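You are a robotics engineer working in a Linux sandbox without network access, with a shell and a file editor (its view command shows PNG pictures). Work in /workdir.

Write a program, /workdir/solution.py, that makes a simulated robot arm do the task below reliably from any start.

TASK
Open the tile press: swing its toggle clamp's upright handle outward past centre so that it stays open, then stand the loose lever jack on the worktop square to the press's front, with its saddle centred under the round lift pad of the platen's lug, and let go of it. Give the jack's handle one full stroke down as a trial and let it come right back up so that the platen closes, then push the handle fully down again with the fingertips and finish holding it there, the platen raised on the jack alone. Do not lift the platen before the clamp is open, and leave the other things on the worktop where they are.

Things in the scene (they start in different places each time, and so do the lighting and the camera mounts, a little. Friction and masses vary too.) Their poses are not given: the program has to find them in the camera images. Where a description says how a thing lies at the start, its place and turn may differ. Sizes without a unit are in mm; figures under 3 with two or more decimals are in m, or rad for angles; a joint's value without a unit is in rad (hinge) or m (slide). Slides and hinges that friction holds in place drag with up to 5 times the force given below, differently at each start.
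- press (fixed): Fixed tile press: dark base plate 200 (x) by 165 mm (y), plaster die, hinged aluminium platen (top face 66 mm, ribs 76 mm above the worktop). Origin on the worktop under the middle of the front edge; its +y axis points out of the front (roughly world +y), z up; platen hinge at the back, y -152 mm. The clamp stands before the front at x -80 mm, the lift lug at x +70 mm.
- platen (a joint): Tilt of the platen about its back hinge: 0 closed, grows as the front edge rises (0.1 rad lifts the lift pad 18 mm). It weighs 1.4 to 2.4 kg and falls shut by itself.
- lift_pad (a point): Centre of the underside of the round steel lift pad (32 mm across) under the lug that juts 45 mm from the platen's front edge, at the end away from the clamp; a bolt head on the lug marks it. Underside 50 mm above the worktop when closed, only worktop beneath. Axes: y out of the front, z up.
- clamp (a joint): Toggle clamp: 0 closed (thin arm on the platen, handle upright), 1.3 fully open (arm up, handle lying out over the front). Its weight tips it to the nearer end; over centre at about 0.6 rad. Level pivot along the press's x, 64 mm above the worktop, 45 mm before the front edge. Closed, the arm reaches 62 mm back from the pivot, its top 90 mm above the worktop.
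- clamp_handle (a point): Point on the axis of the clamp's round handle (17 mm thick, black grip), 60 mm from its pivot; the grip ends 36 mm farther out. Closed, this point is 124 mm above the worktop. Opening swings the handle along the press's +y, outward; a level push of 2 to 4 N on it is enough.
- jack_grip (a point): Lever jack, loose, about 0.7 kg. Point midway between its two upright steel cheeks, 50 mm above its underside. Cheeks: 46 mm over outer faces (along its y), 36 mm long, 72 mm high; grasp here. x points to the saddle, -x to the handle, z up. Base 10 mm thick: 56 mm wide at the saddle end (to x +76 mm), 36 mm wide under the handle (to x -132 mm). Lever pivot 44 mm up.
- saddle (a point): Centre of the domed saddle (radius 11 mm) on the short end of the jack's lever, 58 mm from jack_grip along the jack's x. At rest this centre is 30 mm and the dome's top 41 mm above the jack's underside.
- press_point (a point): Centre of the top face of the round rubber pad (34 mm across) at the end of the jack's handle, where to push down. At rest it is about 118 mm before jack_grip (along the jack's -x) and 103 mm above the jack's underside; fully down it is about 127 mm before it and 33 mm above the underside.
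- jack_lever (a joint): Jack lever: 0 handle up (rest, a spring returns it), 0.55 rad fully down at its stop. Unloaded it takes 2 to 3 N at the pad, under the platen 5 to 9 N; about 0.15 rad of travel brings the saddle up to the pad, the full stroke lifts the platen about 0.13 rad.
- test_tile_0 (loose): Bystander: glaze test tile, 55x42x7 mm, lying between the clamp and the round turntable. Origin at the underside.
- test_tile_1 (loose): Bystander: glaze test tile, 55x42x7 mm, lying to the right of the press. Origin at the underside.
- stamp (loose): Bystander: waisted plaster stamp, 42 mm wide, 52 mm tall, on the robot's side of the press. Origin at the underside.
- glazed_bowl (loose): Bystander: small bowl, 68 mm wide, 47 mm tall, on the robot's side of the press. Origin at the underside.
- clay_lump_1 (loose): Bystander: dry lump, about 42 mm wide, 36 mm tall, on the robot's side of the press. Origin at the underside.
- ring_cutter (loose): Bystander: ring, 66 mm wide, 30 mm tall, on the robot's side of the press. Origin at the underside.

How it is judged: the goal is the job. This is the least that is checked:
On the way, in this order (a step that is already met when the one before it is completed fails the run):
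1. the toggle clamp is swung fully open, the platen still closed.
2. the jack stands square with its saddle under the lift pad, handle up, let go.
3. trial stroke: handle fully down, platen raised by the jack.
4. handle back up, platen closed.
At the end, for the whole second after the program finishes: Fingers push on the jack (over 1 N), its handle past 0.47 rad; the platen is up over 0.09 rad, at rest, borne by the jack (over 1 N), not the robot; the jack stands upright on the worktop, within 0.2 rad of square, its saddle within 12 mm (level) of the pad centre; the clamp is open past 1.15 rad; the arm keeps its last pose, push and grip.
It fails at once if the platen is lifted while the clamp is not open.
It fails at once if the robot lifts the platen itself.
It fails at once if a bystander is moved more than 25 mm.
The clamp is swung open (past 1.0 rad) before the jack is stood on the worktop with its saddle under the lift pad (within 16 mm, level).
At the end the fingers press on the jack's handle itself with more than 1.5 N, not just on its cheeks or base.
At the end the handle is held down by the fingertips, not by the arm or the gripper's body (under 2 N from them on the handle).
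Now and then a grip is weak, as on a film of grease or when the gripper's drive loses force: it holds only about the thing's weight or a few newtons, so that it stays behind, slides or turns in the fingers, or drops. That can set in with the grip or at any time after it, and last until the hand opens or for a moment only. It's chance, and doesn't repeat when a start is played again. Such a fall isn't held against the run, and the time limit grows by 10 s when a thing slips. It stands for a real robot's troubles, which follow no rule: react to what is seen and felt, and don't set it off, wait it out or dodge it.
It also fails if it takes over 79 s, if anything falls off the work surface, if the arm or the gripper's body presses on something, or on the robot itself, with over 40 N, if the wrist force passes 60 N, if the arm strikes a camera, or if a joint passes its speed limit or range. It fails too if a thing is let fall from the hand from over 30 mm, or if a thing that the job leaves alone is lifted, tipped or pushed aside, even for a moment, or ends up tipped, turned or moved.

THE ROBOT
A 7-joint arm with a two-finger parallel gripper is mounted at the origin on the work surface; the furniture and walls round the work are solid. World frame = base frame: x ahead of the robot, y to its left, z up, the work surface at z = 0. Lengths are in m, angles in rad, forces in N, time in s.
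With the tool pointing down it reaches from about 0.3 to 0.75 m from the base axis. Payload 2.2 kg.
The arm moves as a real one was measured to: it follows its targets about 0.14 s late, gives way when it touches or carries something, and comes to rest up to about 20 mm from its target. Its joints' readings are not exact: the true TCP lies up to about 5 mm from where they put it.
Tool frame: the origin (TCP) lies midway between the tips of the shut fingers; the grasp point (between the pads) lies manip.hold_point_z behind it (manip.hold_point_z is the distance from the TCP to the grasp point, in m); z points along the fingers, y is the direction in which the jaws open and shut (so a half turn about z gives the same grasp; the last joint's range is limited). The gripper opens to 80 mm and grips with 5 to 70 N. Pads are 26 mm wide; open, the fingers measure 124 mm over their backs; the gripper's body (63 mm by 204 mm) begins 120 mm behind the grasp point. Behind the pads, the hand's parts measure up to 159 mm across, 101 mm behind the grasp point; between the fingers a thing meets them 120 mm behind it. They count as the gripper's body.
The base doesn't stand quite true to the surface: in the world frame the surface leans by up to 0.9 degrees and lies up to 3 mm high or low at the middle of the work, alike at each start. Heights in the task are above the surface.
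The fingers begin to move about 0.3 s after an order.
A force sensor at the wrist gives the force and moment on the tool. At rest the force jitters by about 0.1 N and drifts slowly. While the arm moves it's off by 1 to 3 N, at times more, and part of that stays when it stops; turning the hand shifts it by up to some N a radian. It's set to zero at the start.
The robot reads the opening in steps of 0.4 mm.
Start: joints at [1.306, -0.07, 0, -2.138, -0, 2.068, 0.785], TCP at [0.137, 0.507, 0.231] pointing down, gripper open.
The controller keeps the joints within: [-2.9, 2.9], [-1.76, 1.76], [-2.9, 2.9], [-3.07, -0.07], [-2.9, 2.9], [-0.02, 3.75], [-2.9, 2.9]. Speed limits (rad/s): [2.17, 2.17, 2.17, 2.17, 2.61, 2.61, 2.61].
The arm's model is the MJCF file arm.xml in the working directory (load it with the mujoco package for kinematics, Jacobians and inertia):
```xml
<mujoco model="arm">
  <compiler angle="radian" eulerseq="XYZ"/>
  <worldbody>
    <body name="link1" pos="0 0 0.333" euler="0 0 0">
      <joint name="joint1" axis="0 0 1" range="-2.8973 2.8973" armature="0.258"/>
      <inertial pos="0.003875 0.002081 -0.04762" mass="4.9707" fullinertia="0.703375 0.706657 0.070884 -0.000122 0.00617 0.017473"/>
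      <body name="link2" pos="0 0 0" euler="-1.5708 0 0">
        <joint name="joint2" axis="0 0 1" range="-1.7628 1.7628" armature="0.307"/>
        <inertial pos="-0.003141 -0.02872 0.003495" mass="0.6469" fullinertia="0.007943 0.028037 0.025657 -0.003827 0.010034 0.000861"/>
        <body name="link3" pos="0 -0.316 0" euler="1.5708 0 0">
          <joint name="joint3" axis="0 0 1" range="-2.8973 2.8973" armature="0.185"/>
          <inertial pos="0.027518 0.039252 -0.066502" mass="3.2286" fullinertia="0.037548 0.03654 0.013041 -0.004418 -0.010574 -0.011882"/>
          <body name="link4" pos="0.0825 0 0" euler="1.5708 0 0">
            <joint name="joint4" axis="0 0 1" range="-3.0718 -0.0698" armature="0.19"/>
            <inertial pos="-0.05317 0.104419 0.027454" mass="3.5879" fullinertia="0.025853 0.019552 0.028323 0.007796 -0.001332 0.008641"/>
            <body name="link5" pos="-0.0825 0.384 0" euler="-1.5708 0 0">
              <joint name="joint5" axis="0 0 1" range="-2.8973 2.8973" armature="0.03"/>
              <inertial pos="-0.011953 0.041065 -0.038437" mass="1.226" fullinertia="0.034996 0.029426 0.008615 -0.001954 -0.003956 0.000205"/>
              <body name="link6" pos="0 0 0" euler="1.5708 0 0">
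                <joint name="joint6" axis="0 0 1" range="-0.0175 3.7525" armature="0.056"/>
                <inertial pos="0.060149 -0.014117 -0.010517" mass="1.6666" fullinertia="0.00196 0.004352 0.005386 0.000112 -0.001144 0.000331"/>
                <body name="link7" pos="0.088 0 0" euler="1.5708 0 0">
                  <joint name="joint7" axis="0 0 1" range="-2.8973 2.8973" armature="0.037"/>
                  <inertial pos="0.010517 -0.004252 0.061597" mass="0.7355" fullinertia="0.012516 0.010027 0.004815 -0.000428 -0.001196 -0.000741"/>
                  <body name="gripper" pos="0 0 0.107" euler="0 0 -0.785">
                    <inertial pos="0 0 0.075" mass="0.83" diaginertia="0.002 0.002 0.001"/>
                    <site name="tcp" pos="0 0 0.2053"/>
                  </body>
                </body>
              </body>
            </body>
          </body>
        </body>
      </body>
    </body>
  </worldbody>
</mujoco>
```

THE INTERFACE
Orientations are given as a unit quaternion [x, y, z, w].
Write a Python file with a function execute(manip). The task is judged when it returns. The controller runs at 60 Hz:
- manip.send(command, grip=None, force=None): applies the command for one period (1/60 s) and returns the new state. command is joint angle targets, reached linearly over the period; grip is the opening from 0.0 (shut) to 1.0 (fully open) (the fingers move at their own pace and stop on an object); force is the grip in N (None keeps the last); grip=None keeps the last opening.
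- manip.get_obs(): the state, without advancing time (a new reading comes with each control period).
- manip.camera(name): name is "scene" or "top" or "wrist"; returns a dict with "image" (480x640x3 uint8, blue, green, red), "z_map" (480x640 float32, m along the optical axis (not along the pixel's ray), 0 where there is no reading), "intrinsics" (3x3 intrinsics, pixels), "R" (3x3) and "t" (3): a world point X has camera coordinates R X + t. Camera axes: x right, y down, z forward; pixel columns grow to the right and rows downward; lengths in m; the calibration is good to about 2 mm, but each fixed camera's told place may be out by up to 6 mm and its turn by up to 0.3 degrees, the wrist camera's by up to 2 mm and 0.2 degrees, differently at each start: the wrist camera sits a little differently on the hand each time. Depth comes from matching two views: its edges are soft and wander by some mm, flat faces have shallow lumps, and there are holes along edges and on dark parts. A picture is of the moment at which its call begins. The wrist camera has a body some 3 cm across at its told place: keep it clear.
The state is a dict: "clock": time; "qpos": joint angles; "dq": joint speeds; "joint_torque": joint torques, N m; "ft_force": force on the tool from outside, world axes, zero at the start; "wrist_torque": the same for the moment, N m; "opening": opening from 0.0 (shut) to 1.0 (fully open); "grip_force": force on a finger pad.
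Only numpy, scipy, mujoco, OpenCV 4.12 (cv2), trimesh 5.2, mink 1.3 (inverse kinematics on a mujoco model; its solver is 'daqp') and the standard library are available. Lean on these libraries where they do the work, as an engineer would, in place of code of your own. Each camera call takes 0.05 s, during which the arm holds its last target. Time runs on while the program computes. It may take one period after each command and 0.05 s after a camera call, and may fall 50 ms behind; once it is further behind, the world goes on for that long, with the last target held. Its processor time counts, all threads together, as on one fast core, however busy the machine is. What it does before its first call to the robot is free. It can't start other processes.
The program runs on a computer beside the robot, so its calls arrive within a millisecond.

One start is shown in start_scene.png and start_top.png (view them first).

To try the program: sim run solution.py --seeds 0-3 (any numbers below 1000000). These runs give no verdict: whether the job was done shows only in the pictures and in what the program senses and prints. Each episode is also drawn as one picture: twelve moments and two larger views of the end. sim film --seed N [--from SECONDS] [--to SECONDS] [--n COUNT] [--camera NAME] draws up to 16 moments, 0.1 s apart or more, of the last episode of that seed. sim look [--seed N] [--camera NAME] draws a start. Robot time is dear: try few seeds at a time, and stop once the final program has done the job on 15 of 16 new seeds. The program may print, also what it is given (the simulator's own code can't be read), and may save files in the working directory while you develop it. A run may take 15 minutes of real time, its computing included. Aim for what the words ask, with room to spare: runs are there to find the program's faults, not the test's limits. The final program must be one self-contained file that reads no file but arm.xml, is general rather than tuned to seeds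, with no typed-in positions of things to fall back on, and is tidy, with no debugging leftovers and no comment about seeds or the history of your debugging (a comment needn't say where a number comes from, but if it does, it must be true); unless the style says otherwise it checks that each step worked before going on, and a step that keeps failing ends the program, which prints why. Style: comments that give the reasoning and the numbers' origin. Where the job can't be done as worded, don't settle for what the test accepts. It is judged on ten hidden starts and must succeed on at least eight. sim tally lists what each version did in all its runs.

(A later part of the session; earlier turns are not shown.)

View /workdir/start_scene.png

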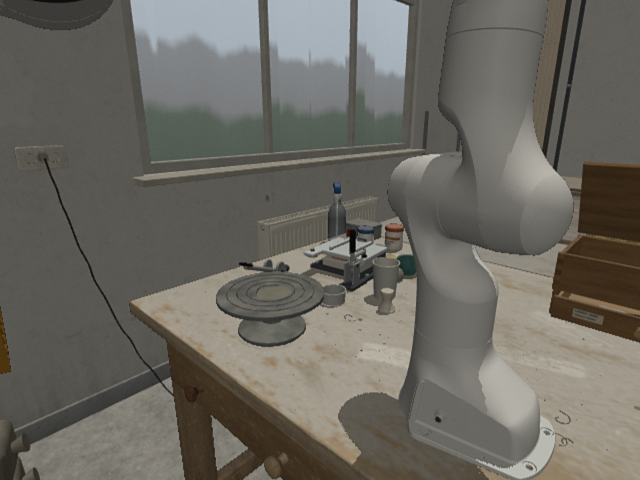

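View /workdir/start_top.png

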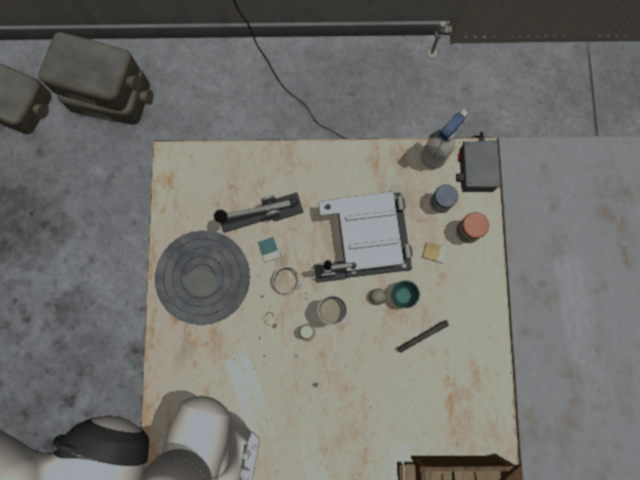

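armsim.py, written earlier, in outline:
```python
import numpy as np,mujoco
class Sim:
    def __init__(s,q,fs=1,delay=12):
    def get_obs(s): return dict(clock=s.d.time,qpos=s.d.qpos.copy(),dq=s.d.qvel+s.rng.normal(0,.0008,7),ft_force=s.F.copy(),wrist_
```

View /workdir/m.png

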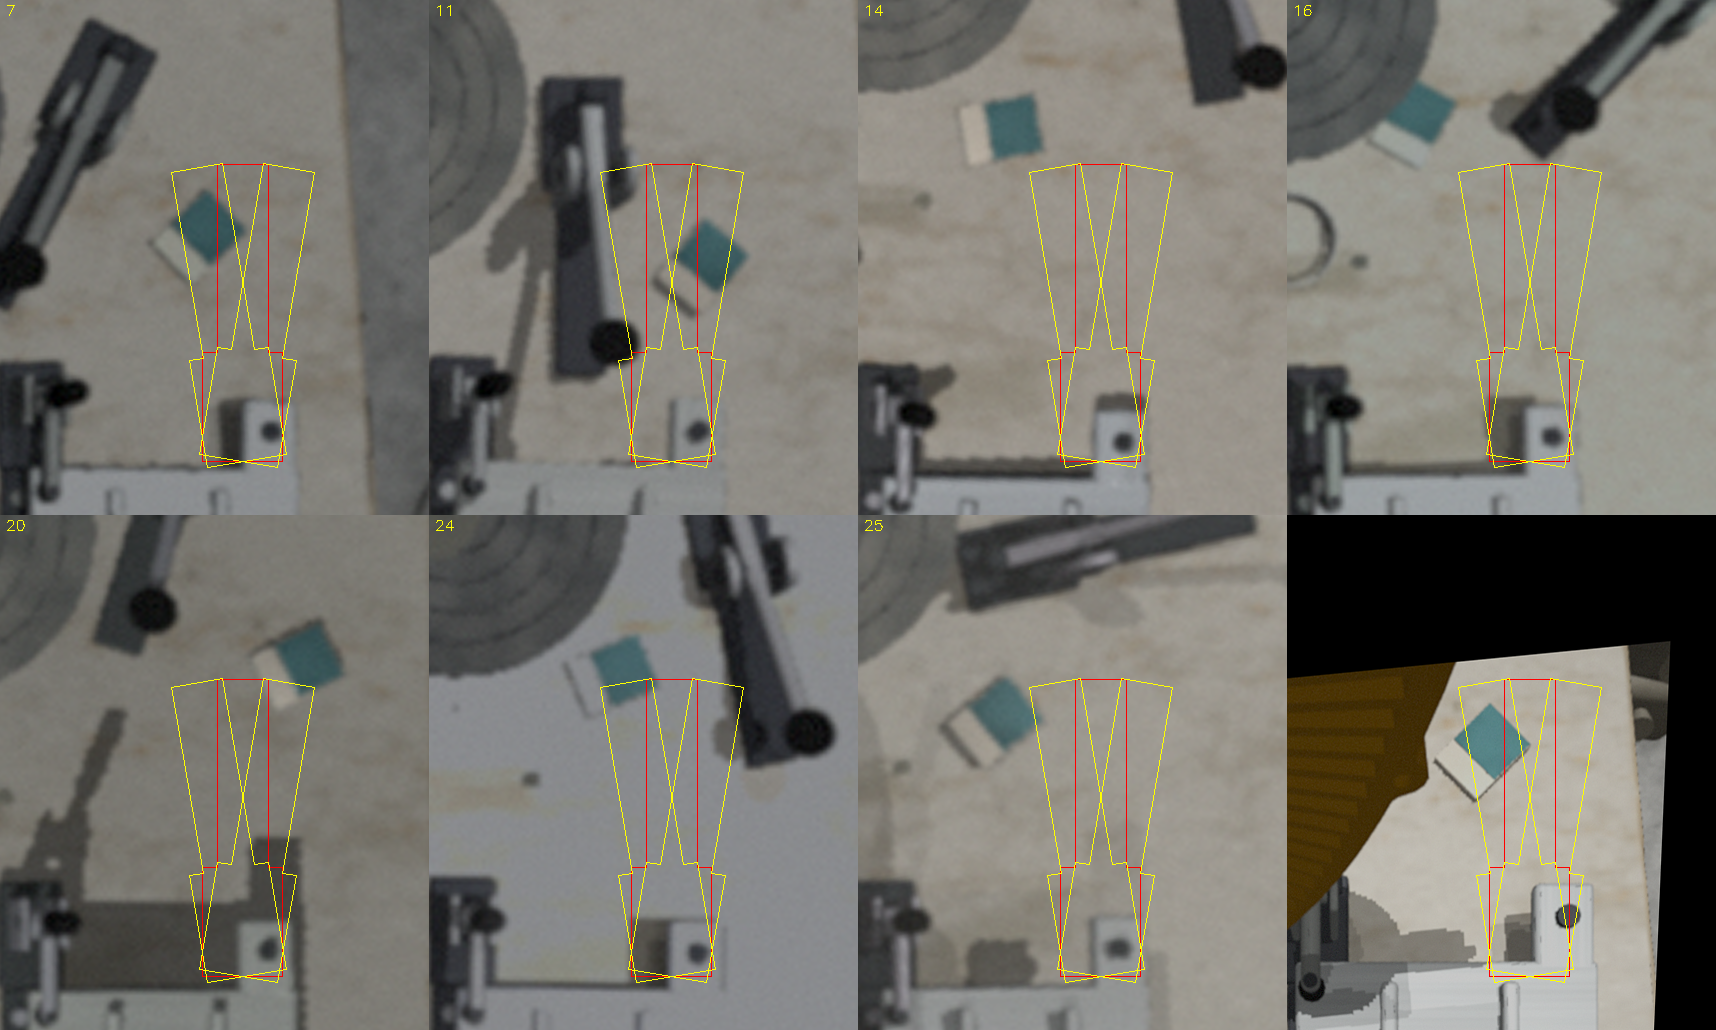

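```bash
cd /workdir; cat > solution.py <<'E'
"""Open the tile press's clamp, stand the jack under the lift pad and work its handle.

The top camera finds the press and the jack roughly, and the wrist camera measures them
from close by. The jack is carried just above the worktop, along a path planned round
the other things, so that if it slips it lands upright and can be picked up again.

Positions are table coordinates: world x and y, and the height above the worktop's plane.
A thing's pose is (x, y, yaw), followed by (height, pitch, roll) if it may be off the
worktop. The hand's pose is (x, y, height, yaw, pitch) of the TCP, fingers down; its yaw
is the direction of the side that carries the wrist camera.
"""
from collections import deque
from itertools import product

import cv2
import mink
import mujoco
import numpy as np
from scipy import ndimage, sparse
from scipy.optimize import least_squares
from scipy.sparse.csgraph import dijkstra
from scipy.spatial.transform import Rotation

DT = 1 / 60

# Points of the press, in its own frame. The bolt's 25 mm from the front edge was measured
# in wrist pictures; the rest is from the task's description.
BOLT = np.array([0.070, 0.025, 0.070])
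CLAMP_PIVOT = np.array([-0.080, 0.045, 0.064])
CLAMP_OPEN = 1.3
HINGE_Y = -0.152

# Points of the jack, in its own frame (origin on the worktop under jack_grip).
GRIP = np.array([0.0, 0.0, 0.050])
SADDLE = np.array([0.058, 0.0, 0.030])
TAIL = np.array([-0.132, 0.0, 0.0])
NOSE = np.array([0.076, 0.0, 0.0])
LEVER_PIVOT = np.array([0.0, 0.0, 0.044])
LEVER_STOP = 0.55
PUSH_POINT = np.array([-0.114, 0.0, 0.102])  # a little inside the pad's centre: it stays over the base
PAD_TILT = 0.36                              # of the rubber pad at rest, measured in wrist pictures

TRAVEL_HEIGHT = 0.20   # fingertips clear the upright clamp handle (160 mm)
CARRY_HEIGHT = 0.022   # the jack clears a tile (7 mm) and stays upright if it falls
SLIDE_HEIGHT = 0.003   # the saddle (41 mm) passes under the pad (50 mm) with 6 mm to spare
GRIP_FORCE = 65        # the jack's weight acts off the grip, so the pads must hold a moment too
ATTEMPTS = 4


class Failure(Exception):
    """A step could not be done; the message says why."""


# --------------------------------------------------------------------------- geometry

def wrap(angle):
    return (angle + np.pi) % (2 * np.pi) - np.pi


def turn(axes, angles):
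    return Rotation.from_euler(axes, angles).as_matrix()


def frame(pose):
    x, y, yaw, height, pitch, roll = np.r_[pose, np.zeros(6 - len(pose))]
    return np.array([x, y, height]), turn("ZYX", [yaw, pitch, roll])


def to_table(points, pose):
    origin, axes = frame(pose)
    return np.asarray(points) @ axes.T + origin


def to_local(points, pose):
    origin, axes = frame(pose)
    return (points - origin) @ axes


def levelled(points, plane):
    """World points in table coordinates, for the worktop z = plane . (x, y, 1)."""
    height = (points[..., 2] - points[..., :2] @ plane[:2] - plane[2])[..., None]
    return np.concatenate([points[..., :2] + height * plane[:2], height], -1)


def unlevelled(points, plane):
    xy = points[..., :2] - points[..., 2:] * plane[:2]
    return np.concatenate([xy, points[..., 2:] + (xy @ plane[:2] + plane[2])[..., None]], -1)


# Shapes are signed distances in mm, from points in mm. Sizes that the task's description
# doesn't give were measured in wrist depth pictures.

def norm(v):
    return np.sqrt(np.einsum("...i,...i", v, v))


def box(p, low, high):
    d = np.maximum(np.subtract(low, p), p - high)
    return norm(np.maximum(d, 0)) + np.minimum(d.max(-1), 0)


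def rod(p, a, b, radius):
    p, axis = p - a, np.subtract(b, a)
    return norm(p - np.clip(p @ axis / (axis @ axis), 0, 1)[..., None] * axis) - radius


def disc(p, a, b, radius):
    p, axis = p - a, np.subtract(b, a)
    length = norm(axis)
    along = p @ axis / length
    across = norm(p - along[..., None] * axis / length)
    return box(np.stack([along, across], -1), (0, -radius), (length, radius))


def jack_shape(points):
    """Distance (m) from points in the jack's frame to the jack, handle up."""
    p = 1000 * points
    p[..., 1] = np.abs(p[..., 1])
    return np.min([
        box(p, (-132, -18, 0), (0, 18, 10)), box(p, (-4, -28, 0), (76, 28, 10)),        # base
        box(p, (-18, 15, 0), (18, 23, 54)), disc(p, (0, 15, 54), (0, 23, 54), 18),      # cheeks
        rod(p, (0, 0, 44), (0, 15, 44), 6),                                             # pin
        rod(p, (0, 0, 44), (-112, 0, 90), 6), rod(p, (0, 0, 44), (52, 0, 28), 6),       # lever
        norm(p - (58, 0, 30)) - 11,                                                     # saddle
        disc(p, (-117, 0, 103), (-120.5, 0, 93.6), 17)], 0) / 1000                      # pad


def press_shape(points):
    """Distance (m) from points in the press's frame to the press, clamp closed."""
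    p = 1000 * points
    pair = np.concatenate([np.abs(p[..., :1]), p[..., 1:]], -1)
    return np.min([
        box(p, (-100, -165, 0), (100, 0, 12)), box(p, (-90, -140, 0), (90, 0, 66)),     # plate, platen
        box(p, (52, 0, 50), (88, 45, 66)), disc(p, (70, 25, 60), (70, 25, 70), 7),      # lug, bolt
        box(pair, (30, -135, 60), (40, -13, 76)), box(pair, (45, -162, 0), (75, -142, 66)),  # ribs, hinges
        box(p, (-104, 0, 0), (-55, 78, 12)), box(p, (-97, 30, 0), (-62, 60, 70)),       # clamp's foot
        box(p, (-85, -20, 78), (-75, 45, 90)), rod(p, (-80, 45, 70), (-80, 45, 152), 8.5)], 0) / 1000


# ------------------------------------------------------------------------- perception

AREA = np.array([[0.2, -0.6], [0.85, 0.4]])  # the ground ahead of the arm that is mapped
SEARCH_CELL = 0.004
MAP_CELL = 0.002


class View:
    """One picture as points in table coordinates, levelled on the worktop seen in it."""

    def __init__(self, manip, camera):
        self.shot = shot = manip.camera(camera)
        noise = 0.002 if camera == "wrist" else 0.005  # about twice the scatter on the worktop
        depth, K = shot["z_map"], shot["intrinsics"]
        v, u = np.nonzero(depth)
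        z = depth[v, u]
        rays = np.stack([(u - K[0, 2]) / K[0, 0], (v - K[1, 2]) / K[1, 1], np.ones(len(z))], -1)
        world = (rays * z[:, None] - shot["t"]) @ shot["R"]

        near = world[::13]
        near = near[(np.abs(near[:, 2]) < 0.03) & ((near[:, :2] > AREA[0]) & (near[:, :2] < AREA[1])).all(1)]
        if len(near) < 300:
            raise Failure(f"the {camera} camera doesn't see the worktop")
        A, inliers = np.c_[near[:, :2], np.ones(len(near))], slice(None)
        for band in (6, 4, 3, 2, 1.5, 1, 1):
            self.plane = np.linalg.lstsq(A[inliers], near[inliers, 2], rcond=None)[0]
            inliers = np.abs(near[:, 2] - A @ self.plane) < band * noise

        # Soft depth edges hang points in the air between a thing and what is behind it;
        # they show as steep steps between neighbouring pixels.
        square = np.ones((3, 3), np.uint8)
        step = cv2.dilate(depth, square) - cv2.erode(np.where(depth > 0, depth, np.float32(9)), square)
        self.all_points = levelled(world, self.plane)
        self.points = self.all_points[step[v, u] < 9 * z / K[0, 0] + noise]

    def brightness(self, points):
        pixels = (unlevelled(points, self.plane) @ self.shot["R"].T + self.shot["t"]) @ self.shot["intrinsics"].T
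        grey = cv2.cvtColor(self.shot["image"], cv2.COLOR_BGR2GRAY).astype(np.float32)
        return cv2.remap(grey, (pixels[..., :2] / pixels[..., 2:]).astype(np.float32), None, cv2.INTER_LINEAR)


def height_map(points, cell):
    """The highest point in each cell of AREA; -inf where nothing was seen."""
    heights = np.full(np.round((AREA[1] - AREA[0]) / cell).astype(int), -np.inf)
    cells = np.floor((points[:, :2] - AREA[0]) / cell).astype(int)
    inside = ((cells >= 0) & (cells < heights.shape)).all(1)
    np.maximum.at(heights, tuple(cells[inside].T), points[inside, 2])
    return heights


class Finder:
    """Finds a shape anywhere on the worktop by matching turned copies of its height map."""

    def __init__(self, name, shape, radius, yaws):
        self.name, self.half = name, int(radius / SEARCH_CELL)
        across, up = np.arange(-self.half, self.half + 1) * SEARCH_CELL, np.arange(0, 0.17, SEARCH_CELL)
        solid = shape(np.stack(np.meshgrid(across, across, up, indexing="ij"), -1)) < 0.001
        heights = (solid * up).max(-1).astype(np.float32)
        # The mask takes in a rim of bare worktop, so that bigger things don't match.
        mask = ndimage.binary_dilation(heights > 0, iterations=4).astype(np.float32)
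        heights = cv2.GaussianBlur(heights, (0, 0), 1.2)
        self.templates = []
        for yaw in yaws:
            warp = cv2.getRotationMatrix2D((self.half, self.half), np.degrees(yaw), 1)
            self.templates.append((yaw, *(cv2.warpAffine(a, warp, a.shape) for a in (heights, mask))))

    def find(self, view):
        points = view.all_points
        heights = height_map(points[points[:, 2] < 0.17], SEARCH_CELL)
        heights = np.pad(np.maximum(heights, 0), self.half).astype(np.float32)
        best, pose = 0.0, None
        for yaw, template, mask in self.templates:
            # 1 - (squared error) / (squared template): 1 is a perfect match, 0 is bare worktop.
            score = (2 * cv2.matchTemplate(heights, template * mask, cv2.TM_CCORR)
                     - cv2.matchTemplate(heights ** 2, mask, cv2.TM_CCORR)) / (template ** 2 * mask).sum()
            cell = np.unravel_index(score.argmax(), score.shape)
            if score[cell] > best:
                best, pose = score[cell], np.r_[AREA[0] + (np.array(cell) + 0.5) * SEARCH_CELL, yaw]
        if best < 0.4:
            raise Failure(f"the {self.name} can't be found standing on the worktop")
        return pose


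def fit(points, shape, pose):
    """Refine a pose so that the points near the shape lie on it; None if they don't."""
    points = points[(points[:, 2] > 0.005) & (points[:, 2] < 0.17) & (norm(points[:, :2] - pose[:2]) < 0.2)]
    points = points[::max(1, len(points) // 8000)]
    for reach, softness in ((0.02, 0.004), (0.006, 0.0015)):
        near = points[shape(to_local(points, pose)) < reach]
        if len(near) < 200:
            return None
        near = near[::max(1, len(near) // 1000)]
        result = least_squares(lambda x: shape(to_local(near, x)), pose, loss="cauchy", f_scale=softness,
                               x_scale=[1, 1, 10, 1, 10, 10][:len(pose)], ftol=1e-3, max_nfev=15)
        pose = result.x
    return pose if np.mean(np.abs(result.fun) < 0.002) > 0.7 else None


def centre_on_bolt(view, press):
    """Shift the press's pose to put its bolt head where the picture has it (a dark disc)."""
    step = 0.0005
    grid = np.arange(-48, 49) * step
    patch = np.stack(np.meshgrid(grid, grid, [0.0], indexing="ij"), -1)[:, :, 0]
    template = (norm(patch[24:-24, 24:-24]) > 0.007).astype(np.float32)
    # On a log scale a shadow doesn't change the bolt's contrast.
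    score = cv2.matchTemplate(np.log1p(view.brightness(to_table(patch + BOLT, press))), template,
                              cv2.TM_CCOEFF_NORMED)
    if score.max() < 0.5:
        raise Failure("the bolt head on the lug can't be seen")
    shift = (np.array(np.unravel_index(score.argmax(), score.shape)) - 24) * step
    return np.r_[to_table(np.r_[shift, 0], press)[:2], press[2]]


def clamp_angle(view, press):
    """The angle at which most points lie on the handle's outer end (beyond the clamp's arm)."""
    p = 1000 * (to_local(view.points, press) - CLAMP_PIVOT)
    p = p[(np.abs(p[:, 0]) < 12) & (norm(p) > 72) & (norm(p) < 100)]
    angles = np.arange(-0.1, 1.5, 0.02)
    votes = [np.exp(-(rod(p, (0, 0, 0), (0, 88 * np.sin(a), 88 * np.cos(a)), 8.5) / 2) ** 2).sum() for a in angles]
    if max(votes) < 15:
        raise Failure("the clamp's handle can't be seen")
    return angles[np.argmax(votes)]


def platen_heights(view, press):
    """Height of the platen's front part over its hinge distance: changes as its tilt does."""
    p = to_local(view.points, press)
    p = p[(np.abs(p[:, 0] - 0.015) < 0.06) & (np.abs(p[:, 1] + 0.04) < 0.025) & (np.abs(p[:, 2] - 0.08) < 0.04)]
    if len(p) < 150:
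        raise Failure("the top camera can't see the platen")
    return np.median((p[:, 2] - 0.066) / (p[:, 1] - HINGE_Y))


# --------------------------------------------------------------------------- planning

def outline(corners):
    """Points about 10 mm apart round a polygon that is given by its y > 0 half, in mm."""
    half = np.vstack([np.linspace(a, b, int(norm(np.subtract(b, a)) / 10) + 1, endpoint=False)
                      for a, b in zip(corners, corners[1:])] + [corners[-1]]) / 1000
    return np.vstack([half, half * (1, -1)])


BASE_OUTLINE = outline([(76, 0), (76, 28), (-4, 28), (-4, 18), (-132, 18), (-132, 0)])
# Up to the height of the turntable, the fingers on the cheeks reach 52 mm to each side.
HELD_OUTLINE = np.vstack([BASE_OUTLINE, outline([(13, 38), (13, 52), (-13, 52), (-13, 38)])])
TURN_LENGTH = np.array([1, 1, 0.10])  # a radian of yaw moves the jack's ends about 0.1 m


class Worktop:
    """Distances to tall things, to flat things (tiles) and to the edge, with the jack left out."""

    def __init__(self, top, views, jack):
        from_top = height_map(top.points, MAP_CELL)
        cells = np.stack(np.indices(from_top.shape), -1)
        local = to_local(np.dstack([AREA[0] + (cells + 0.5) * MAP_CELL, np.zeros(from_top.shape)]), jack[:3])
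        from_jack = np.minimum(box(local[..., :2], (-0.138, -0.018), (0, 0.018)),
                               box(local[..., :2], (-0.018, -0.028), (0.076, 0.028)))

        tall, flat, seen = (np.zeros(from_top.shape, bool) for _ in range(3))
        for view in views:  # for flat things the last view that sees a cell counts
            heights = height_map(view.points[view.points[:, 2] < 0.17], MAP_CELL)
            tall |= heights > 0.015
            flat = np.where(heights > -0.01, heights > 0.004, flat)
            seen |= heights > -0.01
        # The top camera fills in what the wrist didn't see; it may be 10 mm out, and it blurs.
        tall |= (self.morph(from_top > 0.04, cv2.MORPH_CLOSE, 0.01) & (from_jack > 0.03)
                 & ~self.morph(seen, cv2.MORPH_CLOSE, 0.01))
        tall = self.morph(tall & (from_jack > 0.008), cv2.MORPH_OPEN, 0.006)
        flat &= from_jack > 0.006
        flat = ndimage.binary_propagation(self.morph(flat, cv2.MORPH_OPEN, 0.014),
                                          mask=self.morph(flat, cv2.MORPH_OPEN, 0.006))
        self.tall, self.flat = self.distances(tall), self.distances(flat | tall)
        self.edge = self.distances(~self.morph(from_top > -0.02, cv2.MORPH_CLOSE, 0.05))

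    @staticmethod
    def morph(mask, operation, size):
        kernel = cv2.getStructuringElement(cv2.MORPH_ELLIPSE, (round(size / MAP_CELL),) * 2)
        return cv2.morphologyEx(mask.astype(np.uint8), operation, kernel) > 0

    @staticmethod
    def distances(mask):
        """Signed distance to the rim of the marked cells."""
        outside, inside = (cv2.distanceTransform(m.astype(np.uint8), cv2.DIST_L2, 5) for m in (~mask, mask))
        return np.where(mask, 0.5 - inside, outside - 0.5) * MAP_CELL

    @staticmethod
    def clearance(field, poses, points, order=0):
        """For each jack pose, the least of a distance field over points of the jack."""
        places = (poses[..., :1] + 1j * poses[..., 1:2]
                  + np.exp(1j * poses[..., 2:3]) * (points[:, 0] + 1j * points[:, 1]))
        cells = [(part - low) / MAP_CELL - 0.5 for part, low in zip((places.real, places.imag), AREA[0])]
        return ndimage.map_coordinates(field, cells, order=order, mode="nearest").min(-1)

    def cost(self, poses):
        """Cost per metre of carrying the jack through poses.

        Tall things must be missed. Tiles and the edge are avoided where there is a choice,
        as they only matter if the jack slips.
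        """
        def closeness(field, points, margin):
            return np.maximum(1 - self.clearance(field, poses, points) / margin, 0)
        return (1 + 100 * closeness(self.tall, HELD_OUTLINE, 0.025) ** 3
                + 6 * np.minimum(closeness(self.flat, BASE_OUTLINE[::2], 0.02), 1)
                + 10 * closeness(self.edge, np.array([[0.0, 0.0], [-0.05, 0.0]]), 0.05) ** 2
                + 1000 * np.maximum(norm(poses[..., :2]) - 0.71, 0))

    def route(self, start, goal, yaw_limits):
        """Waypoints of the cheapest way for the jack, found on a grid and then straightened."""
        margin, step = np.array([0.12, 0.12, 0.4]), np.array([0.015, 0.015, 0.14])
        low, high = np.minimum(start, goal) - margin, np.maximum(start, goal) + margin
        low[2], high[2] = max(low[2], yaw_limits[0]), min(high[2], yaw_limits[1])
        grid = np.stack(np.meshgrid(*map(np.arange, low, high, step), indexing="ij"), -1)
        index = np.arange(grid[..., 0].size).reshape(grid.shape[:3])
        poses = grid.reshape(-1, 3)
        cost = self.cost(poses)
        edges = []
        for move in product((-1, 0, 1), repeat=3):
            if move > (0, 0, 0):
                a, b = (index[tuple(slice(max(s * m, 0), n + min(s * m, 0)) for m, n in zip(move, index.shape))].ravel()
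                        for s in (1, -1))
                edges.append(((cost[a] + cost[b]) * norm(move * step * TURN_LENGTH), a, b))
        weights, a, b = map(np.concatenate, zip(*edges))
        first, last = (norm((poses - pose) * TURN_LENGTH).argmin() for pose in (start, goal))
        onward = dijkstra(sparse.csr_matrix((weights, (a, b)), shape=(len(poses),) * 2), directed=False,
                          indices=last, return_predecessors=True)[1]
        nodes = [first]
        while nodes[-1] != last:
            nodes.append(onward[nodes[-1]])
        path = np.vstack([start, poses[nodes], goal])

        # Join the grid path's poses by straight lines, at a price for each corner.
        a, b = np.triu_indices(len(path), 1)
        lines = np.linspace(path[a], path[b], 30)
        weights = self.cost(lines).mean(0) * norm((path[b] - path[a]) * TURN_LENGTH) + 0.03
        back = dijkstra(sparse.csr_matrix((weights, (a, b)), shape=(len(path),) * 2), indices=0,
                        return_predecessors=True)[1]
        nodes = [len(path) - 1]
        while nodes[-1] != 0:
            nodes.append(back[nodes[-1]])
        path = path[nodes[::-1]]

        gaps = self.clearance(self.tall, np.linspace(path[:-1], path[1:], 30), HELD_OUTLINE)
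        if gaps.min() < min(0.003, gaps[0, 0] - 0.003):
            raise Failure("there is no free way for the jack to the press")
        return path


def stance(press, skew):
    """The jack's pose with its saddle under the pad, turned by skew from square.

    A skewed jack also gives way a little to the same side, and backs off as far as its
    base's corner would otherwise close the 7 mm gap to the press's plate.
    """
    yaw = press[2] - np.pi / 2 + skew
    saddle = to_table(BOLT + (-0.025 * skew, 0.015 * abs(skew), 0), press)
    return np.r_[saddle[:2] - to_table(SADDLE, (0, 0, yaw))[:2], yaw]


def drawn_back(pose, back, swing):
    """A jack pose swung about its tail and drawn back along its length."""
    yaw = pose[2] + swing
    return np.r_[to_table(TAIL - (back, 0, 0), pose)[:2] - to_table(TAIL, (0, 0, yaw))[:2], yaw]


def choose_stance(worktop, press):
    """Return the skew for the jack and its way in under the lug, as (back, swing).

    The jack stands square and slides straight in, unless a tile lies in the way. The last
    stretch is too low to pass over a tile, so it has to be free as well.
    """
    outer = BASE_OUTLINE[BASE_OUTLINE[:, 0] < 0.01]  # the part that stays out before the lug
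    options = []
    # Either way in starts with the saddle 10 mm clear of the lug.
    for skew, way_in in product(np.arange(-16, 17) / 100, ((0.042, 0), (0.004, 0.2), (0.004, -0.2))):
        final = stance(press, skew)
        poses = np.linspace(drawn_back(final, *way_in), final, 12)
        gap = worktop.clearance(worktop.flat, poses, outer, order=1).min()
        if gap > 0.003:
            options.append((abs(skew) + 0.2 * abs(way_in[1]) + 20 * max(0.007 - gap, 0), skew, way_in))
    if not options:
        raise Failure("something lies where the jack has to stand, and it must be left where it is")
    return min(options)[1:]


# ------------------------------------------------------------------------ arm control

class Arm:
    """Moves the hand along smooth paths, making up for the soft, sticky joint servo."""

    # The arm acts as a joint spring plus a spring at the TCP, with dry friction. These are
    # round figures that reproduce logged joint torques and motion.
    JOINT_STIFFNESS = np.diag([40, 30, 50, 25, 35, 25, 10])
    JOINT_DAMPING = np.diag([4, 6, 5, 5, 3, 2, 1])
    TCP_STIFFNESS = np.diag([400, 400, 400, 15, 15, 15])
    TCP_DAMPING = np.diag([37, 37, 37, 2, 2, 2])
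    FRICTION = np.array([0.8, 1.4, 0.5, 0.8, 0.3, 0.5, 0.4])
    # Feedback on the joint readings, and the periods by which they trail a command.
    GAIN, RATE_GAIN, INTEGRAL_GAIN, LAG = 2.0, 0.08, 8.0, 2

    def __init__(self, manip):
        self.manip, self.state = manip, manip.get_obs()
        model = mujoco.MjModel.from_xml_path("arm.xml")
        self.planned, self.measured = (mink.Configuration(model, self.state["qpos"]) for _ in range(2))
        self.reach = mink.FrameTask("tcp", "site", position_cost=1.0, orientation_cost=0.5)
        self.elbow = mink.PostureTask(model, cost=[0, 0, 0.02, 0, 0, 0, 0])  # keeps the elbow up
        self.elbow.set_target(np.zeros(7))
        self.limits = [mink.ConfigurationLimit(model, min_distance_from_limits=0.04)]
        self.plane, self.new_plane = np.zeros(3), np.zeros(3)
        self.pose = self.where()
        self.history = deque([(self.planned.q, np.zeros(7))] * (self.LAG + 1), self.LAG + 1)
        self.integral = np.zeros(7)
        self.opening, self.squeeze = 1.0, GRIP_FORCE
        self.wrenches = deque(maxlen=5)
        self.zero = np.zeros(6)
        self.step(self.pose)

    def where(self):
        """The hand's pose by the joint readings."""
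        self.measured.update(self.state["qpos"])
        tcp = self.measured.get_transform_frame_to_world("tcp", "site")
        ahead = self.tilt().T @ tcp.rotation().as_matrix()[:, 0]
        yaw = 0.8 + wrap(np.arctan2(ahead[1], ahead[0]) - 0.8)  # the wrist's range centres on 0.8
        return np.r_[levelled(tcp.translation(), self.plane), yaw, -np.arcsin(ahead[2])]

    def tilt(self):
        return turn("xy", [self.plane[1], -self.plane[0]])

    def force(self):
        """The force on the tool since the last tare, averaged over a few periods."""
        return (np.mean(self.wrenches, 0) - self.zero)[:3]

    def moment(self):
        return (np.mean(self.wrenches, 0) - self.zero)[3:]

    def tare(self):
        self.zero = np.mean(self.wrenches, 0)

    def step(self, pose):
        """Command one period towards a hand pose."""
        self.pose = np.array(pose)
        self.plane = self.plane + 0.15 * (self.new_plane - self.plane)
        axes = self.tilt() @ turn("ZYX", [pose[3], pose[4], np.pi])
        self.reach.set_target(mink.SE3.from_rotation_and_translation(
            mink.SO3.from_matrix(axes), unlevelled(self.pose[:3], self.plane)))
        before = self.planned.q
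        for _ in range(2):
            self.planned.integrate_inplace(mink.solve_ik(
                self.planned, [self.reach, self.elbow], DT, "daqp", 1e-4, limits=self.limits), DT)
        q = self.planned.q
        speed = (q - before) / DT
        self.history.append((q, speed))
        error, rate_error = self.history[0][0] - self.state["qpos"], self.history[0][1] - self.state["dq"]

        J = self.planned.get_frame_jacobian("tcp", "site")
        stiffness = self.JOINT_STIFFNESS + J.T @ self.TCP_STIFFNESS @ J
        drag = (self.JOINT_DAMPING + J.T @ self.TCP_DAMPING @ J) @ speed + 0.8 * self.FRICTION * np.tanh(speed / 0.01)
        self.integral = np.clip(self.integral + self.INTEGRAL_GAIN * DT * error, -0.12, 0.12)
        command = q + np.linalg.solve(stiffness, drag) + self.GAIN * error + self.RATE_GAIN * rate_error + self.integral
        self.state = self.manip.send(command, self.opening, self.squeeze)
        self.wrenches.append(np.r_[self.state["ft_force"], self.state["wrist_torque"]])

    def hold(self, seconds):
        for _ in range(round(seconds / DT)):
            self.step(self.pose)

    def settle(self, tolerance=0.001, timeout=0.6):
        for _ in range(round(timeout / DT)):
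            self.step(self.pose)
            if norm(self.where()[:3] - self.pose[:3]) < tolerance and np.abs(self.state["dq"]).max() < 0.02:
                return

    def halt(self):
        """Take the hand's present place as its target, keeping up the push it has now."""
        error = self.history[0][0] - self.state["qpos"]
        self.integral += (1 + self.GAIN) * error
        self.planned.update(self.state["qpos"])
        self.history.extend([(self.planned.q, np.zeros(7))] * (self.LAG + 1))
        self.pose = np.r_[self.where()[:3], self.pose[3:]]

    def move(self, waypoints, speed, turn_speed=1.6, stop=None, ease=0.45):
        """Go through waypoints with rounded corners; False if stop() ended the move early.

        speed (m/s) and turn_speed (rad/s) may be given for each leg.
        """
        path = np.vstack([self.pose, waypoints])
        legs = np.diff(path, axis=0)
        times = np.r_[0, np.cumsum(np.maximum(norm(legs[:, :3]) / speed, norm(legs[:, 3:]) / turn_speed) + 1e-6)]
        window = np.hanning(round(ease / DT) + 2)[1:-1]
        clock = np.arange(-ease + DT, times[-1] + ease + DT, DT)
        for pose in np.stack([np.convolve(np.interp(clock, times, column), window / window.sum(), "valid")
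                              for column in path.T], -1):
            self.step(pose)
            if stop is not None and stop():
                self.halt()
                return False
        return True

    def pushes(self, limit):
        """A stop condition: the force has changed by over limit from what it is now."""
        start = self.force()
        return lambda: norm(self.force() - start) > limit

    def rise(self, height=TRAVEL_HEIGHT):
        self.move(np.r_[self.pose[:2], max(height, self.pose[2]), self.pose[3:]], 0.25)

    def fingers(self, opening):
        """Order an opening and wait until the fingers have stopped."""
        self.opening = opening
        self.hold(0.45)  # they start 0.3 s after the order
        for _ in range(15):
            before = self.state["opening"]
            self.hold(0.1)
            if abs(self.state["opening"] - before) < 0.01:
                return

    def look(self):
        """A wrist view from where the hand is; later heights refer to the worktop seen in it."""
        self.settle(tolerance=0.003)
        view = View(self.manip, "wrist")
        self.new_plane = view.plane
        return view

    def look_at(self, point, yaw, height):
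        # The fingers hide the picture's lower half; the middle of the upper half shows the
        # worktop some 35 mm to the camera's side of the TCP.
        place = point[:2] - 0.035 * np.array([np.cos(yaw), np.sin(yaw)])
        place *= min(1, (0.80 - 0.4 * height) / norm(place))  # the reach shrinks with height
        self.move(np.r_[place, height, yaw, 0], 0.4, ease=0.6)
        return self.look()


# ---------------------------------------------------------------------------- the job

class Job:
    def __init__(self, manip):
        press_finder = Finder("press", press_shape, 0.21, np.radians(np.arange(-30, 31, 3)))
        self.jack_finder = Finder("jack", jack_shape, 0.16, np.radians(np.arange(0, 360, 6)))
        self.manip = manip
        self.top = View(manip, "top")
        self.press = self.press_from_top = press_finder.find(self.top)
        self.platen_shut = platen_heights(self.top, self.press)
        self.jack = self.jack_finder.find(self.top)
        self.arm = Arm(manip)
        self.views = []
        self.worktop = None
        # The wrist turns less than a full circle. Gripping with the camera over the saddle
        # (flip 0) or over the handle (flip pi) lets the jack turn the short way round.
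        self.flip = 0.0 if wrap(self.jack[2] - stance(self.press, 0)[2]) > 0 else np.pi

    def say(self, text):
        print(f"{self.arm.state['clock']:5.1f} s  {text}")

    def run(self):
        self.survey()
        self.open_clamp()
        self.place_jack()
        self.stroke_down("trial stroke")
        self.stroke_up()
        self.stroke_down("final stroke")

    # The press and its clamp

    def survey(self):
        arm = self.arm
        arm.opening = 0.0
        lane = to_table((0.03, 0.15, 0), self.press)
        self.views.append(arm.look_at((lane[:2] + self.jack[:2]) / 2, 0.0, 0.33))
        self.views.append(arm.look_at(to_table((0, 0, 0), self.press), self.press[2], 0.30))
        self.press = fit(self.views[-1].points, press_shape, self.press)
        if self.press is None:
            raise Failure("the wrist camera doesn't find the press where the top camera saw it")

    def open_clamp(self):
        """Sweep the shut fingers' back along the handle's arc, 80 mm from the pivot.

        There they are beyond the clamp's arm (67 mm), which swings up behind the handle.
        """
        arm, press = self.arm, self.press
        standoff = 0.011  # the handle's radius and half a fingertip
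        arc = [np.r_[to_table(CLAMP_PIVOT + turn("x", -angle) @ (0, -standoff, 0.080), press), press[2], 0]
               for angle in np.linspace(-0.28, CLAMP_OPEN, 17)]
        for _ in range(ATTEMPTS):
            arm.opening = 0.0
            arm.move(np.r_[arc[0][:2], TRAVEL_HEIGHT, arc[0][3:]], 0.3)
            if arm.move(arc[0], 0.12, stop=arm.pushes(8)):
                arm.move(arc, 0.08, stop=arm.pushes(12))
            arm.rise(0.17)
            arm.opening = 1.0
            # Seen with the hand turned as it will be when it puts the jack in, so that the
            # wrist camera's mounting error is the same for the bolt and for the held jack.
            view = arm.look_at(to_table((0.03, 0.12, 0), press), stance(press, 0)[2] + self.flip, 0.28)
            self.press = centre_on_bolt(view, press)
            angle = clamp_angle(view, self.press)
            self.say(f"clamp at {angle:.2f} rad")
            if angle > 1.18:
                self.views.append(view)
                return
        raise Failure("the clamp doesn't stay open")

    # The jack

    def near_square(self, yaw):
        """A jack yaw, unwrapped to the range that the wrist covers with this run's grip."""
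        middle = stance(self.press, 0)[2] + (np.pi / 2 - self.flip)
        return middle + wrap(yaw - middle)

    def find_jack(self):
        """Measure the jack from straight above its grip, with the hand turned to grasp it."""
        arm = self.arm
        for _ in range(ATTEMPTS):
            arm.move(np.r_[self.jack[:2], TRAVEL_HEIGHT, self.near_square(self.jack[2]) + self.flip, 0], 0.35)
            view = arm.look()
            jack = fit(view.points, jack_shape, np.r_[self.jack[:3], 0, 0, 0])
            if jack is None:
                self.jack = self.jack_finder.find(view)
                continue
            jack[2] = self.near_square(jack[2])
            shift = norm((jack[:3] - np.r_[arm.pose[:2], arm.pose[3] - self.flip]) * TURN_LENGTH)
            self.jack = jack
            if shift < 0.025:
                return view
        raise Failure("the jack can't be measured")

    def place_jack(self):
        view = self.find_jack()
        self.worktop = Worktop(self.top, self.views[:-1] + [view, self.views[-1]], self.jack)
        skew, way_in = choose_stance(self.worktop, self.press)
        if skew:
            self.say(f"something lies in the jack's place: it will stand {skew:+.2f} rad from square")
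        for _ in range(ATTEMPTS):
            self.put_in(stance(self.press, skew), way_in)
            view = self.find_jack()
            if norm(self.jack[:2] - stance(self.press, skew)[:2]) > 0.04:
                continue
            # The jack and the bolt are in one picture now, so the camera's errors drop out.
            self.press = centre_on_bolt(view, self.press)
            wanted = stance(self.press, skew)
            miss = norm((to_table(SADDLE, self.jack) - to_table(SADDLE, wanted))[:2])
            off_centre = norm((to_table(SADDLE, self.jack) - to_table(BOLT, self.press))[:2])
            self.say(f"jack let go: saddle {1000 * off_centre:.1f} mm from the pad's centre, "
                     f"{self.jack[2] - wanted[2] + skew:+.3f} rad from square")
            if miss < 0.004 and abs(self.jack[2] - wanted[2]) < 0.03 and np.abs(self.jack[4:]).max() < 0.035:
                return
        raise Failure("the jack doesn't come to stand under the lift pad")

    def put_in(self, final, way_in):
        """One try at bringing the jack to its final pose. Ends with the hand open above it."""
        arm = self.arm
        # A jack that is by the lug already mustn't be raised: its saddle would lift the platen.
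        by_lug = norm((to_table(SADDLE, self.jack) - to_table(BOLT, self.press))[:2]) < 0.045
        if self.grasp():
            if by_lug:
                self.slide_in([self.jack[:3], final])
            elif self.carry(drawn_back(final, 0.065, way_in[1])):
                entry = drawn_back(final, *way_in)
                if arm.move(self.hand_for(entry, CARRY_HEIGHT), 0.08, stop=arm.pushes(6)):
                    self.slide_in([entry, final])
            self.set_down()
        arm.fingers(1.0)
        arm.rise()

    def hand_for(self, jack, height):
        """The hand's pose that puts the held jack level at a pose and height."""
        offset, yaw, pitch = self.held
        return np.r_[to_table(offset + (0, 0, height), jack[:3]), jack[2] + yaw, pitch]

    def jack_in_hand(self):
        """Where the held jack is if it hasn't moved in the fingers."""
        hand = self.arm.where()
        offset, yaw, _ = self.held
        origin = hand[:3] - to_table(offset, (0, 0, hand[3] - yaw))
        return np.r_[origin[:2], hand[3] - yaw, origin[2], 0, 0]

    def grasp(self):
        arm = self.arm
        self.held = (GRIP - (0, 0, self.manip.hold_point_z), self.flip, 0.0)
        hand = self.hand_for(np.r_[to_table(GRIP, self.jack)[:2], self.jack[2]], max(self.jack[3], 0))
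        if not arm.move([hand + (0, 0, 0.10, 0, 0), hand], np.array([0.2, 0.12]), stop=arm.pushes(12)):
            self.say("the fingers met something on the way down")
            return False
        arm.settle()
        arm.tare()
        arm.fingers(0.0)
        width = 0.080 * arm.state["opening"]
        if abs(width - 0.046) > 0.005:
            self.say(f"the fingers closed to {1000 * width:.0f} mm, not on the cheeks")
            return False
        return True

    def still_aloft(self):
        """Measure how the jack sits in the fingers; False if it has slipped down or turned."""
        view = self.arm.look()
        hand, expected = self.arm.where(), self.jack_in_hand()
        hand[:3] = levelled(unlevelled(hand[:3], self.arm.plane), view.plane)
        p = np.abs(to_local(view.points, hand[[0, 1, 3]]))
        jack = fit(view.points[(p[:, 0] > 0.02) | (p[:, 1] < 0.02)], jack_shape, expected)  # without the fingers
        if jack is None or abs(jack[4]) > 0.12 or to_table([NOSE, TAIL], jack)[:, 2].min() < 0.009:
            self.say("the jack has slipped")
            return False
        jack[5] = 0  # the pads fix its roll better than the picture does
        self.held = (to_local(hand[:3], jack), hand[3] - jack[2], hand[4] - np.cos(self.flip) * jack[4])
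        return True

    def carry(self, goal):
        """Lift the jack a little and take it to goal; False if it slips on the way."""
        arm = self.arm
        start = self.jack_in_hand()[:3]
        # The hand's yaw must stay within these for the last joint to keep off its limits.
        path = self.worktop.route(start, goal, np.array([-2.0, 3.2]) - self.flip)
        arm.move(self.hand_for(start, CARRY_HEIGHT), 0.06)
        if not self.still_aloft():
            return False
        for a, b in zip(path, path[1:]):
            # Slowly by a tile, so that a slip there is felt before the tile is dragged.
            gap = self.worktop.clearance(self.worktop.flat, np.linspace(a, b, 20), BASE_OUTLINE).min()
            pace = 0.12 if gap > 0.008 else 0.07
            for _ in range(ATTEMPTS):
                if arm.move(self.hand_for(b, CARRY_HEIGHT), pace, pace / TURN_LENGTH[2], stop=self.load_changes()):
                    break
                if not self.still_aloft():
                    return False
            else:
                self.say("the jack keeps meeting something")
                return False
        return self.still_aloft()

    def load_changes(self):
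        """A stop condition: the jack's 7 N are no longer carried, or it has met something."""
        arm = self.arm
        start = arm.force()
        return lambda: arm.force()[2] - start[2] > 3.5 or norm(arm.force() - start) > 8

    def slide_in(self, poses):
        arm = self.arm
        arm.move(self.hand_for(poses[0], SLIDE_HEIGHT), 0.05, stop=arm.pushes(14))
        arm.settle()
        if arm.move(self.hand_for(poses[1], SLIDE_HEIGHT), 0.05, 0.3, stop=arm.pushes(12)):
            arm.settle(tolerance=0.0005)

    def set_down(self):
        """Lower the hand until the worktop bears the jack's weight."""
        arm = self.arm
        drop = max(self.jack_in_hand()[3], 0) + 0.006
        arm.move(arm.pose - (0, 0, drop, 0, 0), 0.025, stop=lambda: arm.force()[2] > 1.0, ease=0.25)
        self.jack = self.jack_in_hand()

    # The strokes

    def fingertip(self, lever):
        """The hand's pose with the shut fingertips on the rubber pad, at a lever angle."""
        point = LEVER_PIVOT + turn("y", -lever) @ (PUSH_POINT - LEVER_PIVOT)
        point[2] += 0.010 * abs(np.tan(PAD_TILT - max(lever, 0)))  # a corner of the tips touches first
        return np.r_[to_table(point, self.jack[:3]), self.jack[2] + self.flip, 0]

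    def arc(self, start, end):
        return [self.fingertip(lever) for lever in np.linspace(start, end, 12)]

    def lever_angle(self):
        """The lever's angle, by the height of the fingertips on it."""
        levers = np.linspace(0.8, -0.2, 51)
        return np.interp(self.arm.where()[2], [self.fingertip(lever)[2] for lever in levers], levers)

    def platen_angle(self):
        return platen_heights(View(self.manip, "top"), self.press_from_top) - self.platen_shut

    def hover(self):
        return self.fingertip(0) + (0, 0, 0.015, 0, 0)

    def stroke_down(self, name):
        """Push the handle along its arc to its stop and hold it there."""
        arm = self.arm
        for _ in range(ATTEMPTS):
            if arm.state["opening"] > 0.05:
                arm.opening = 0.0
                arm.move(self.hover() + (0, 0, 0.03, 0, 0), 0.15)
                arm.fingers(0.0)
            arm.move(self.hover(), 0.1)
            arm.settle()
            arm.tare()
            # Short of the stop the push is the platen's load; the stop is felt as 4 N more.
            if arm.move(self.arc(0, LEVER_STOP - 0.11), 0.05, stop=arm.pushes(22)):
                load = arm.force()[2]
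                arm.move(self.arc(LEVER_STOP - 0.11, LEVER_STOP + 0.12), 0.02, ease=0.2,
                         stop=lambda: arm.force()[2] > load + 4 and self.lever_angle() > LEVER_STOP - 0.05
                         or arm.force()[2] > 25)
            arm.hold(0.4)
            lever, push, platen = self.lever_angle(), arm.force()[2], self.platen_angle()
            self.say(f"{name}: handle at {lever:.2f} rad under {push:.1f} N, platen at {platen:.2f} rad")
            if abs(lever - LEVER_STOP) < 0.06 and push > 4 and platen > 0.07:
                return
            self.release_handle()
            arm.opening = 1.0
            arm.rise()
            self.find_jack()
        raise Failure(f"the {name} doesn't raise the platen")

    def release_handle(self):
        self.arm.move(self.arc(min(self.lever_angle(), LEVER_STOP), 0) + [self.hover()], 0.06)

    def stroke_up(self):
        """Let the handle right up, and see that it and the platen have come back."""
        self.release_handle()
        for _ in range(ATTEMPTS):
            self.arm.hold(0.3)
            platen = self.platen_angle()
            if platen < 0.05:
                self.say(f"handle let up: platen at {platen:.2f} rad")
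                return
        raise Failure("the platen doesn't close when the handle is let up")


def execute(manip):
    try:
        Job(manip).run()
    except Failure as failure:
        print(f"Stopped: {failure}.")
E
cat > t3.py <<'E'
from solution import *
from armsim import Sim
import time
np.set_printoptions(precision=1,suppress=True,linewidth=200)
def trial(G,D,I,L,fs=1,delay=13):
    Arm.GAIN,Arm.RATE_GAIN,Arm.INTEGRAL_GAIN,Arm.LAG=G,D,I,L
    s=Sim(np.array([1.306, -0.07, 0, -2.138, -0, 2.068, 0.785]),fs,delay);a=Arm(s);out=[];mx=[0]
    def mv(p,v,w=1.6,e=.45):
        E=[];H=deque([a.pose]*3,3)
        def st(): H.append(a.pose);E.append(norm(a.where()[:3]-H[1][:3]));mx[0]=max(mx[0],(abs(a.state['dq'])/[2.17,2.17,2.17,2.17,2.61,2.61,2.61]).max())
        a.move(p,v,w,stop=st,ease=e);t=s.d.time;a.settle();t=s.d.time-t;e=[]
        for i in range(40): a.step(a.pose);e.append(norm(a.where()[:3]-a.pose[:3]))
        out.append((max(E)*1000,t*10,max(e)*1000))
    mv([.55,0,.33,0,0],.4,e=.6);mv([.55,-.2,.2,-1.5,0],.35);mv([.6,0,.2,1.5,0],.35);mv([.6,0,.03,1.5,0],.12);s.F[2]=-7;mv([.6,0,.05,1.5,0],.06);mv([.62,-.1,.05,-1.5,0],.12,1.2);mv([.62,-.1,.03,-1.5,0],.05);mv([.62,-.14,.03,-1.5,0],.05)
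    print(G,D,I,L,fs,delay,'|',*np.array(out),round(mx[0],2))
for p in [(2,.08,8,2),(2,.15,8,2),(1,.08,6,2),(2,.15,14,2),(3,.2,14,2),(2,.15,8,3),(2,.15,8,1),(2,.25,10,2),(2,.15,10,2,1.4,18),(2,.15,10,2,.6,20)]: trial(*p)
E
python t3.py
```

```text
2 0.08 8 2 1 13 | [7.5 6.  1.9] [5.8 5.2 1. ] [3.  0.8 1.1] [4.2 2.3 1. ] [4.3 2.  1. ] [2.2 0.2 0.3] [2.2 0.5 1. ] [2.4 0.2 0.3] 0.55
2 0.15 8 2 1 13 | [6.9 6.  1.3] [5.9 4.5 0.9] [2.  0.2 0.8] [3.6 2.3 0.6] [4.8 4.  1. ] [1.8 0.2 0.4] [1.8 1.7 1. ] [2.3 0.2 0.3] 0.55
1 0.08 6 2 1 13 | [9.8 6.  2.4] [7.6 5.7 0.9] [3.4 5.8 1. ] [5.4 3.5 1. ] [5.9 5.7 0.9] [2.9 0.2 0.4] [2.8 5.7 0.9] [3.3 0.2 0.2] 0.56
2 0.15 14 2 1 13 | [6.3 6.  1.2] [5.  5.3 0.8] [2.4 0.2 1.1] [3.6 5.8 0.9] [5.3 1.2 0.6] [0.8 0.2 0.4] [1.8 0.3 0.9] [2.1 0.2 0.2] 0.56
3 0.2 14 2 1 13 | [1286.1    6.  1471.6] [1459.5    6.  1338.4] [1493.     6.  1477.1] [1601.2    6.  1460.7] [1537.     6.  1526.8] [1587.6    6.  1598.7] [1587.8    6.  1652.5] [1686.1    6.  1614.9] 368.15
2 0.15 8 3 1 13 | [9.6 6.  1.2] [5.7 5.7 0.9] [3.1 0.2 0.6] [4.8 1.5 0.7] [5.1 4.  1. ] [2.2 0.2 0.2] [2.2 1.  1. ] [2.2 0.2 0.4] 0.56
2 0.15 8 1 1 13 | [10.1  6.   1.3] [7.8 4.2 0.9] [2.8 0.8 0.9] [4.7 2.2 0.9] [4.3 3.7 1. ] [2.1 0.7 0.5] [2.1 2.7 1. ] [2.4 0.2 0.4] 0.56
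2 0.25 10 2 1 13 | [1240.3    6.  1367.8] [1570.3    6.  1586.3] [1609.8    6.  1368.5] [1535.2    6.  1704.6] [1556.8  -89.6 1415.4] [1545.1    6.  1394.9] [1599.2    6.  1526.2] [1575.6    6.  1297.6] 4898906.4
2 0.15 10 2 1.4 18 | [8.5 6.  1.4] [  17.5    6.  1161.6] [1350.3    6.  1367.1] [1534.     6.  1538.4] [1443.1    6.  1554. ] [1482.     6.  1294.6] [1433.2    6.  1625. ] [1539.9    6.  1333.5] 294.58
2 0.15 10 2 0.6 20 | [1107.9    6.  1535.4] [1303.5    6.  1297. ] [1417.1    6.  1426.1] [1471.6    6.  1529.4] [1545.2    6.  1314.6] [1602.     6.  1537.5] [1445.5    6.  1316.9] [1606.4    6.  1419.7] 245.04
WARNING: Nan, Inf or huge value in QACC at DOF 0. The simulation is unstable. Time = 1.8167.
```

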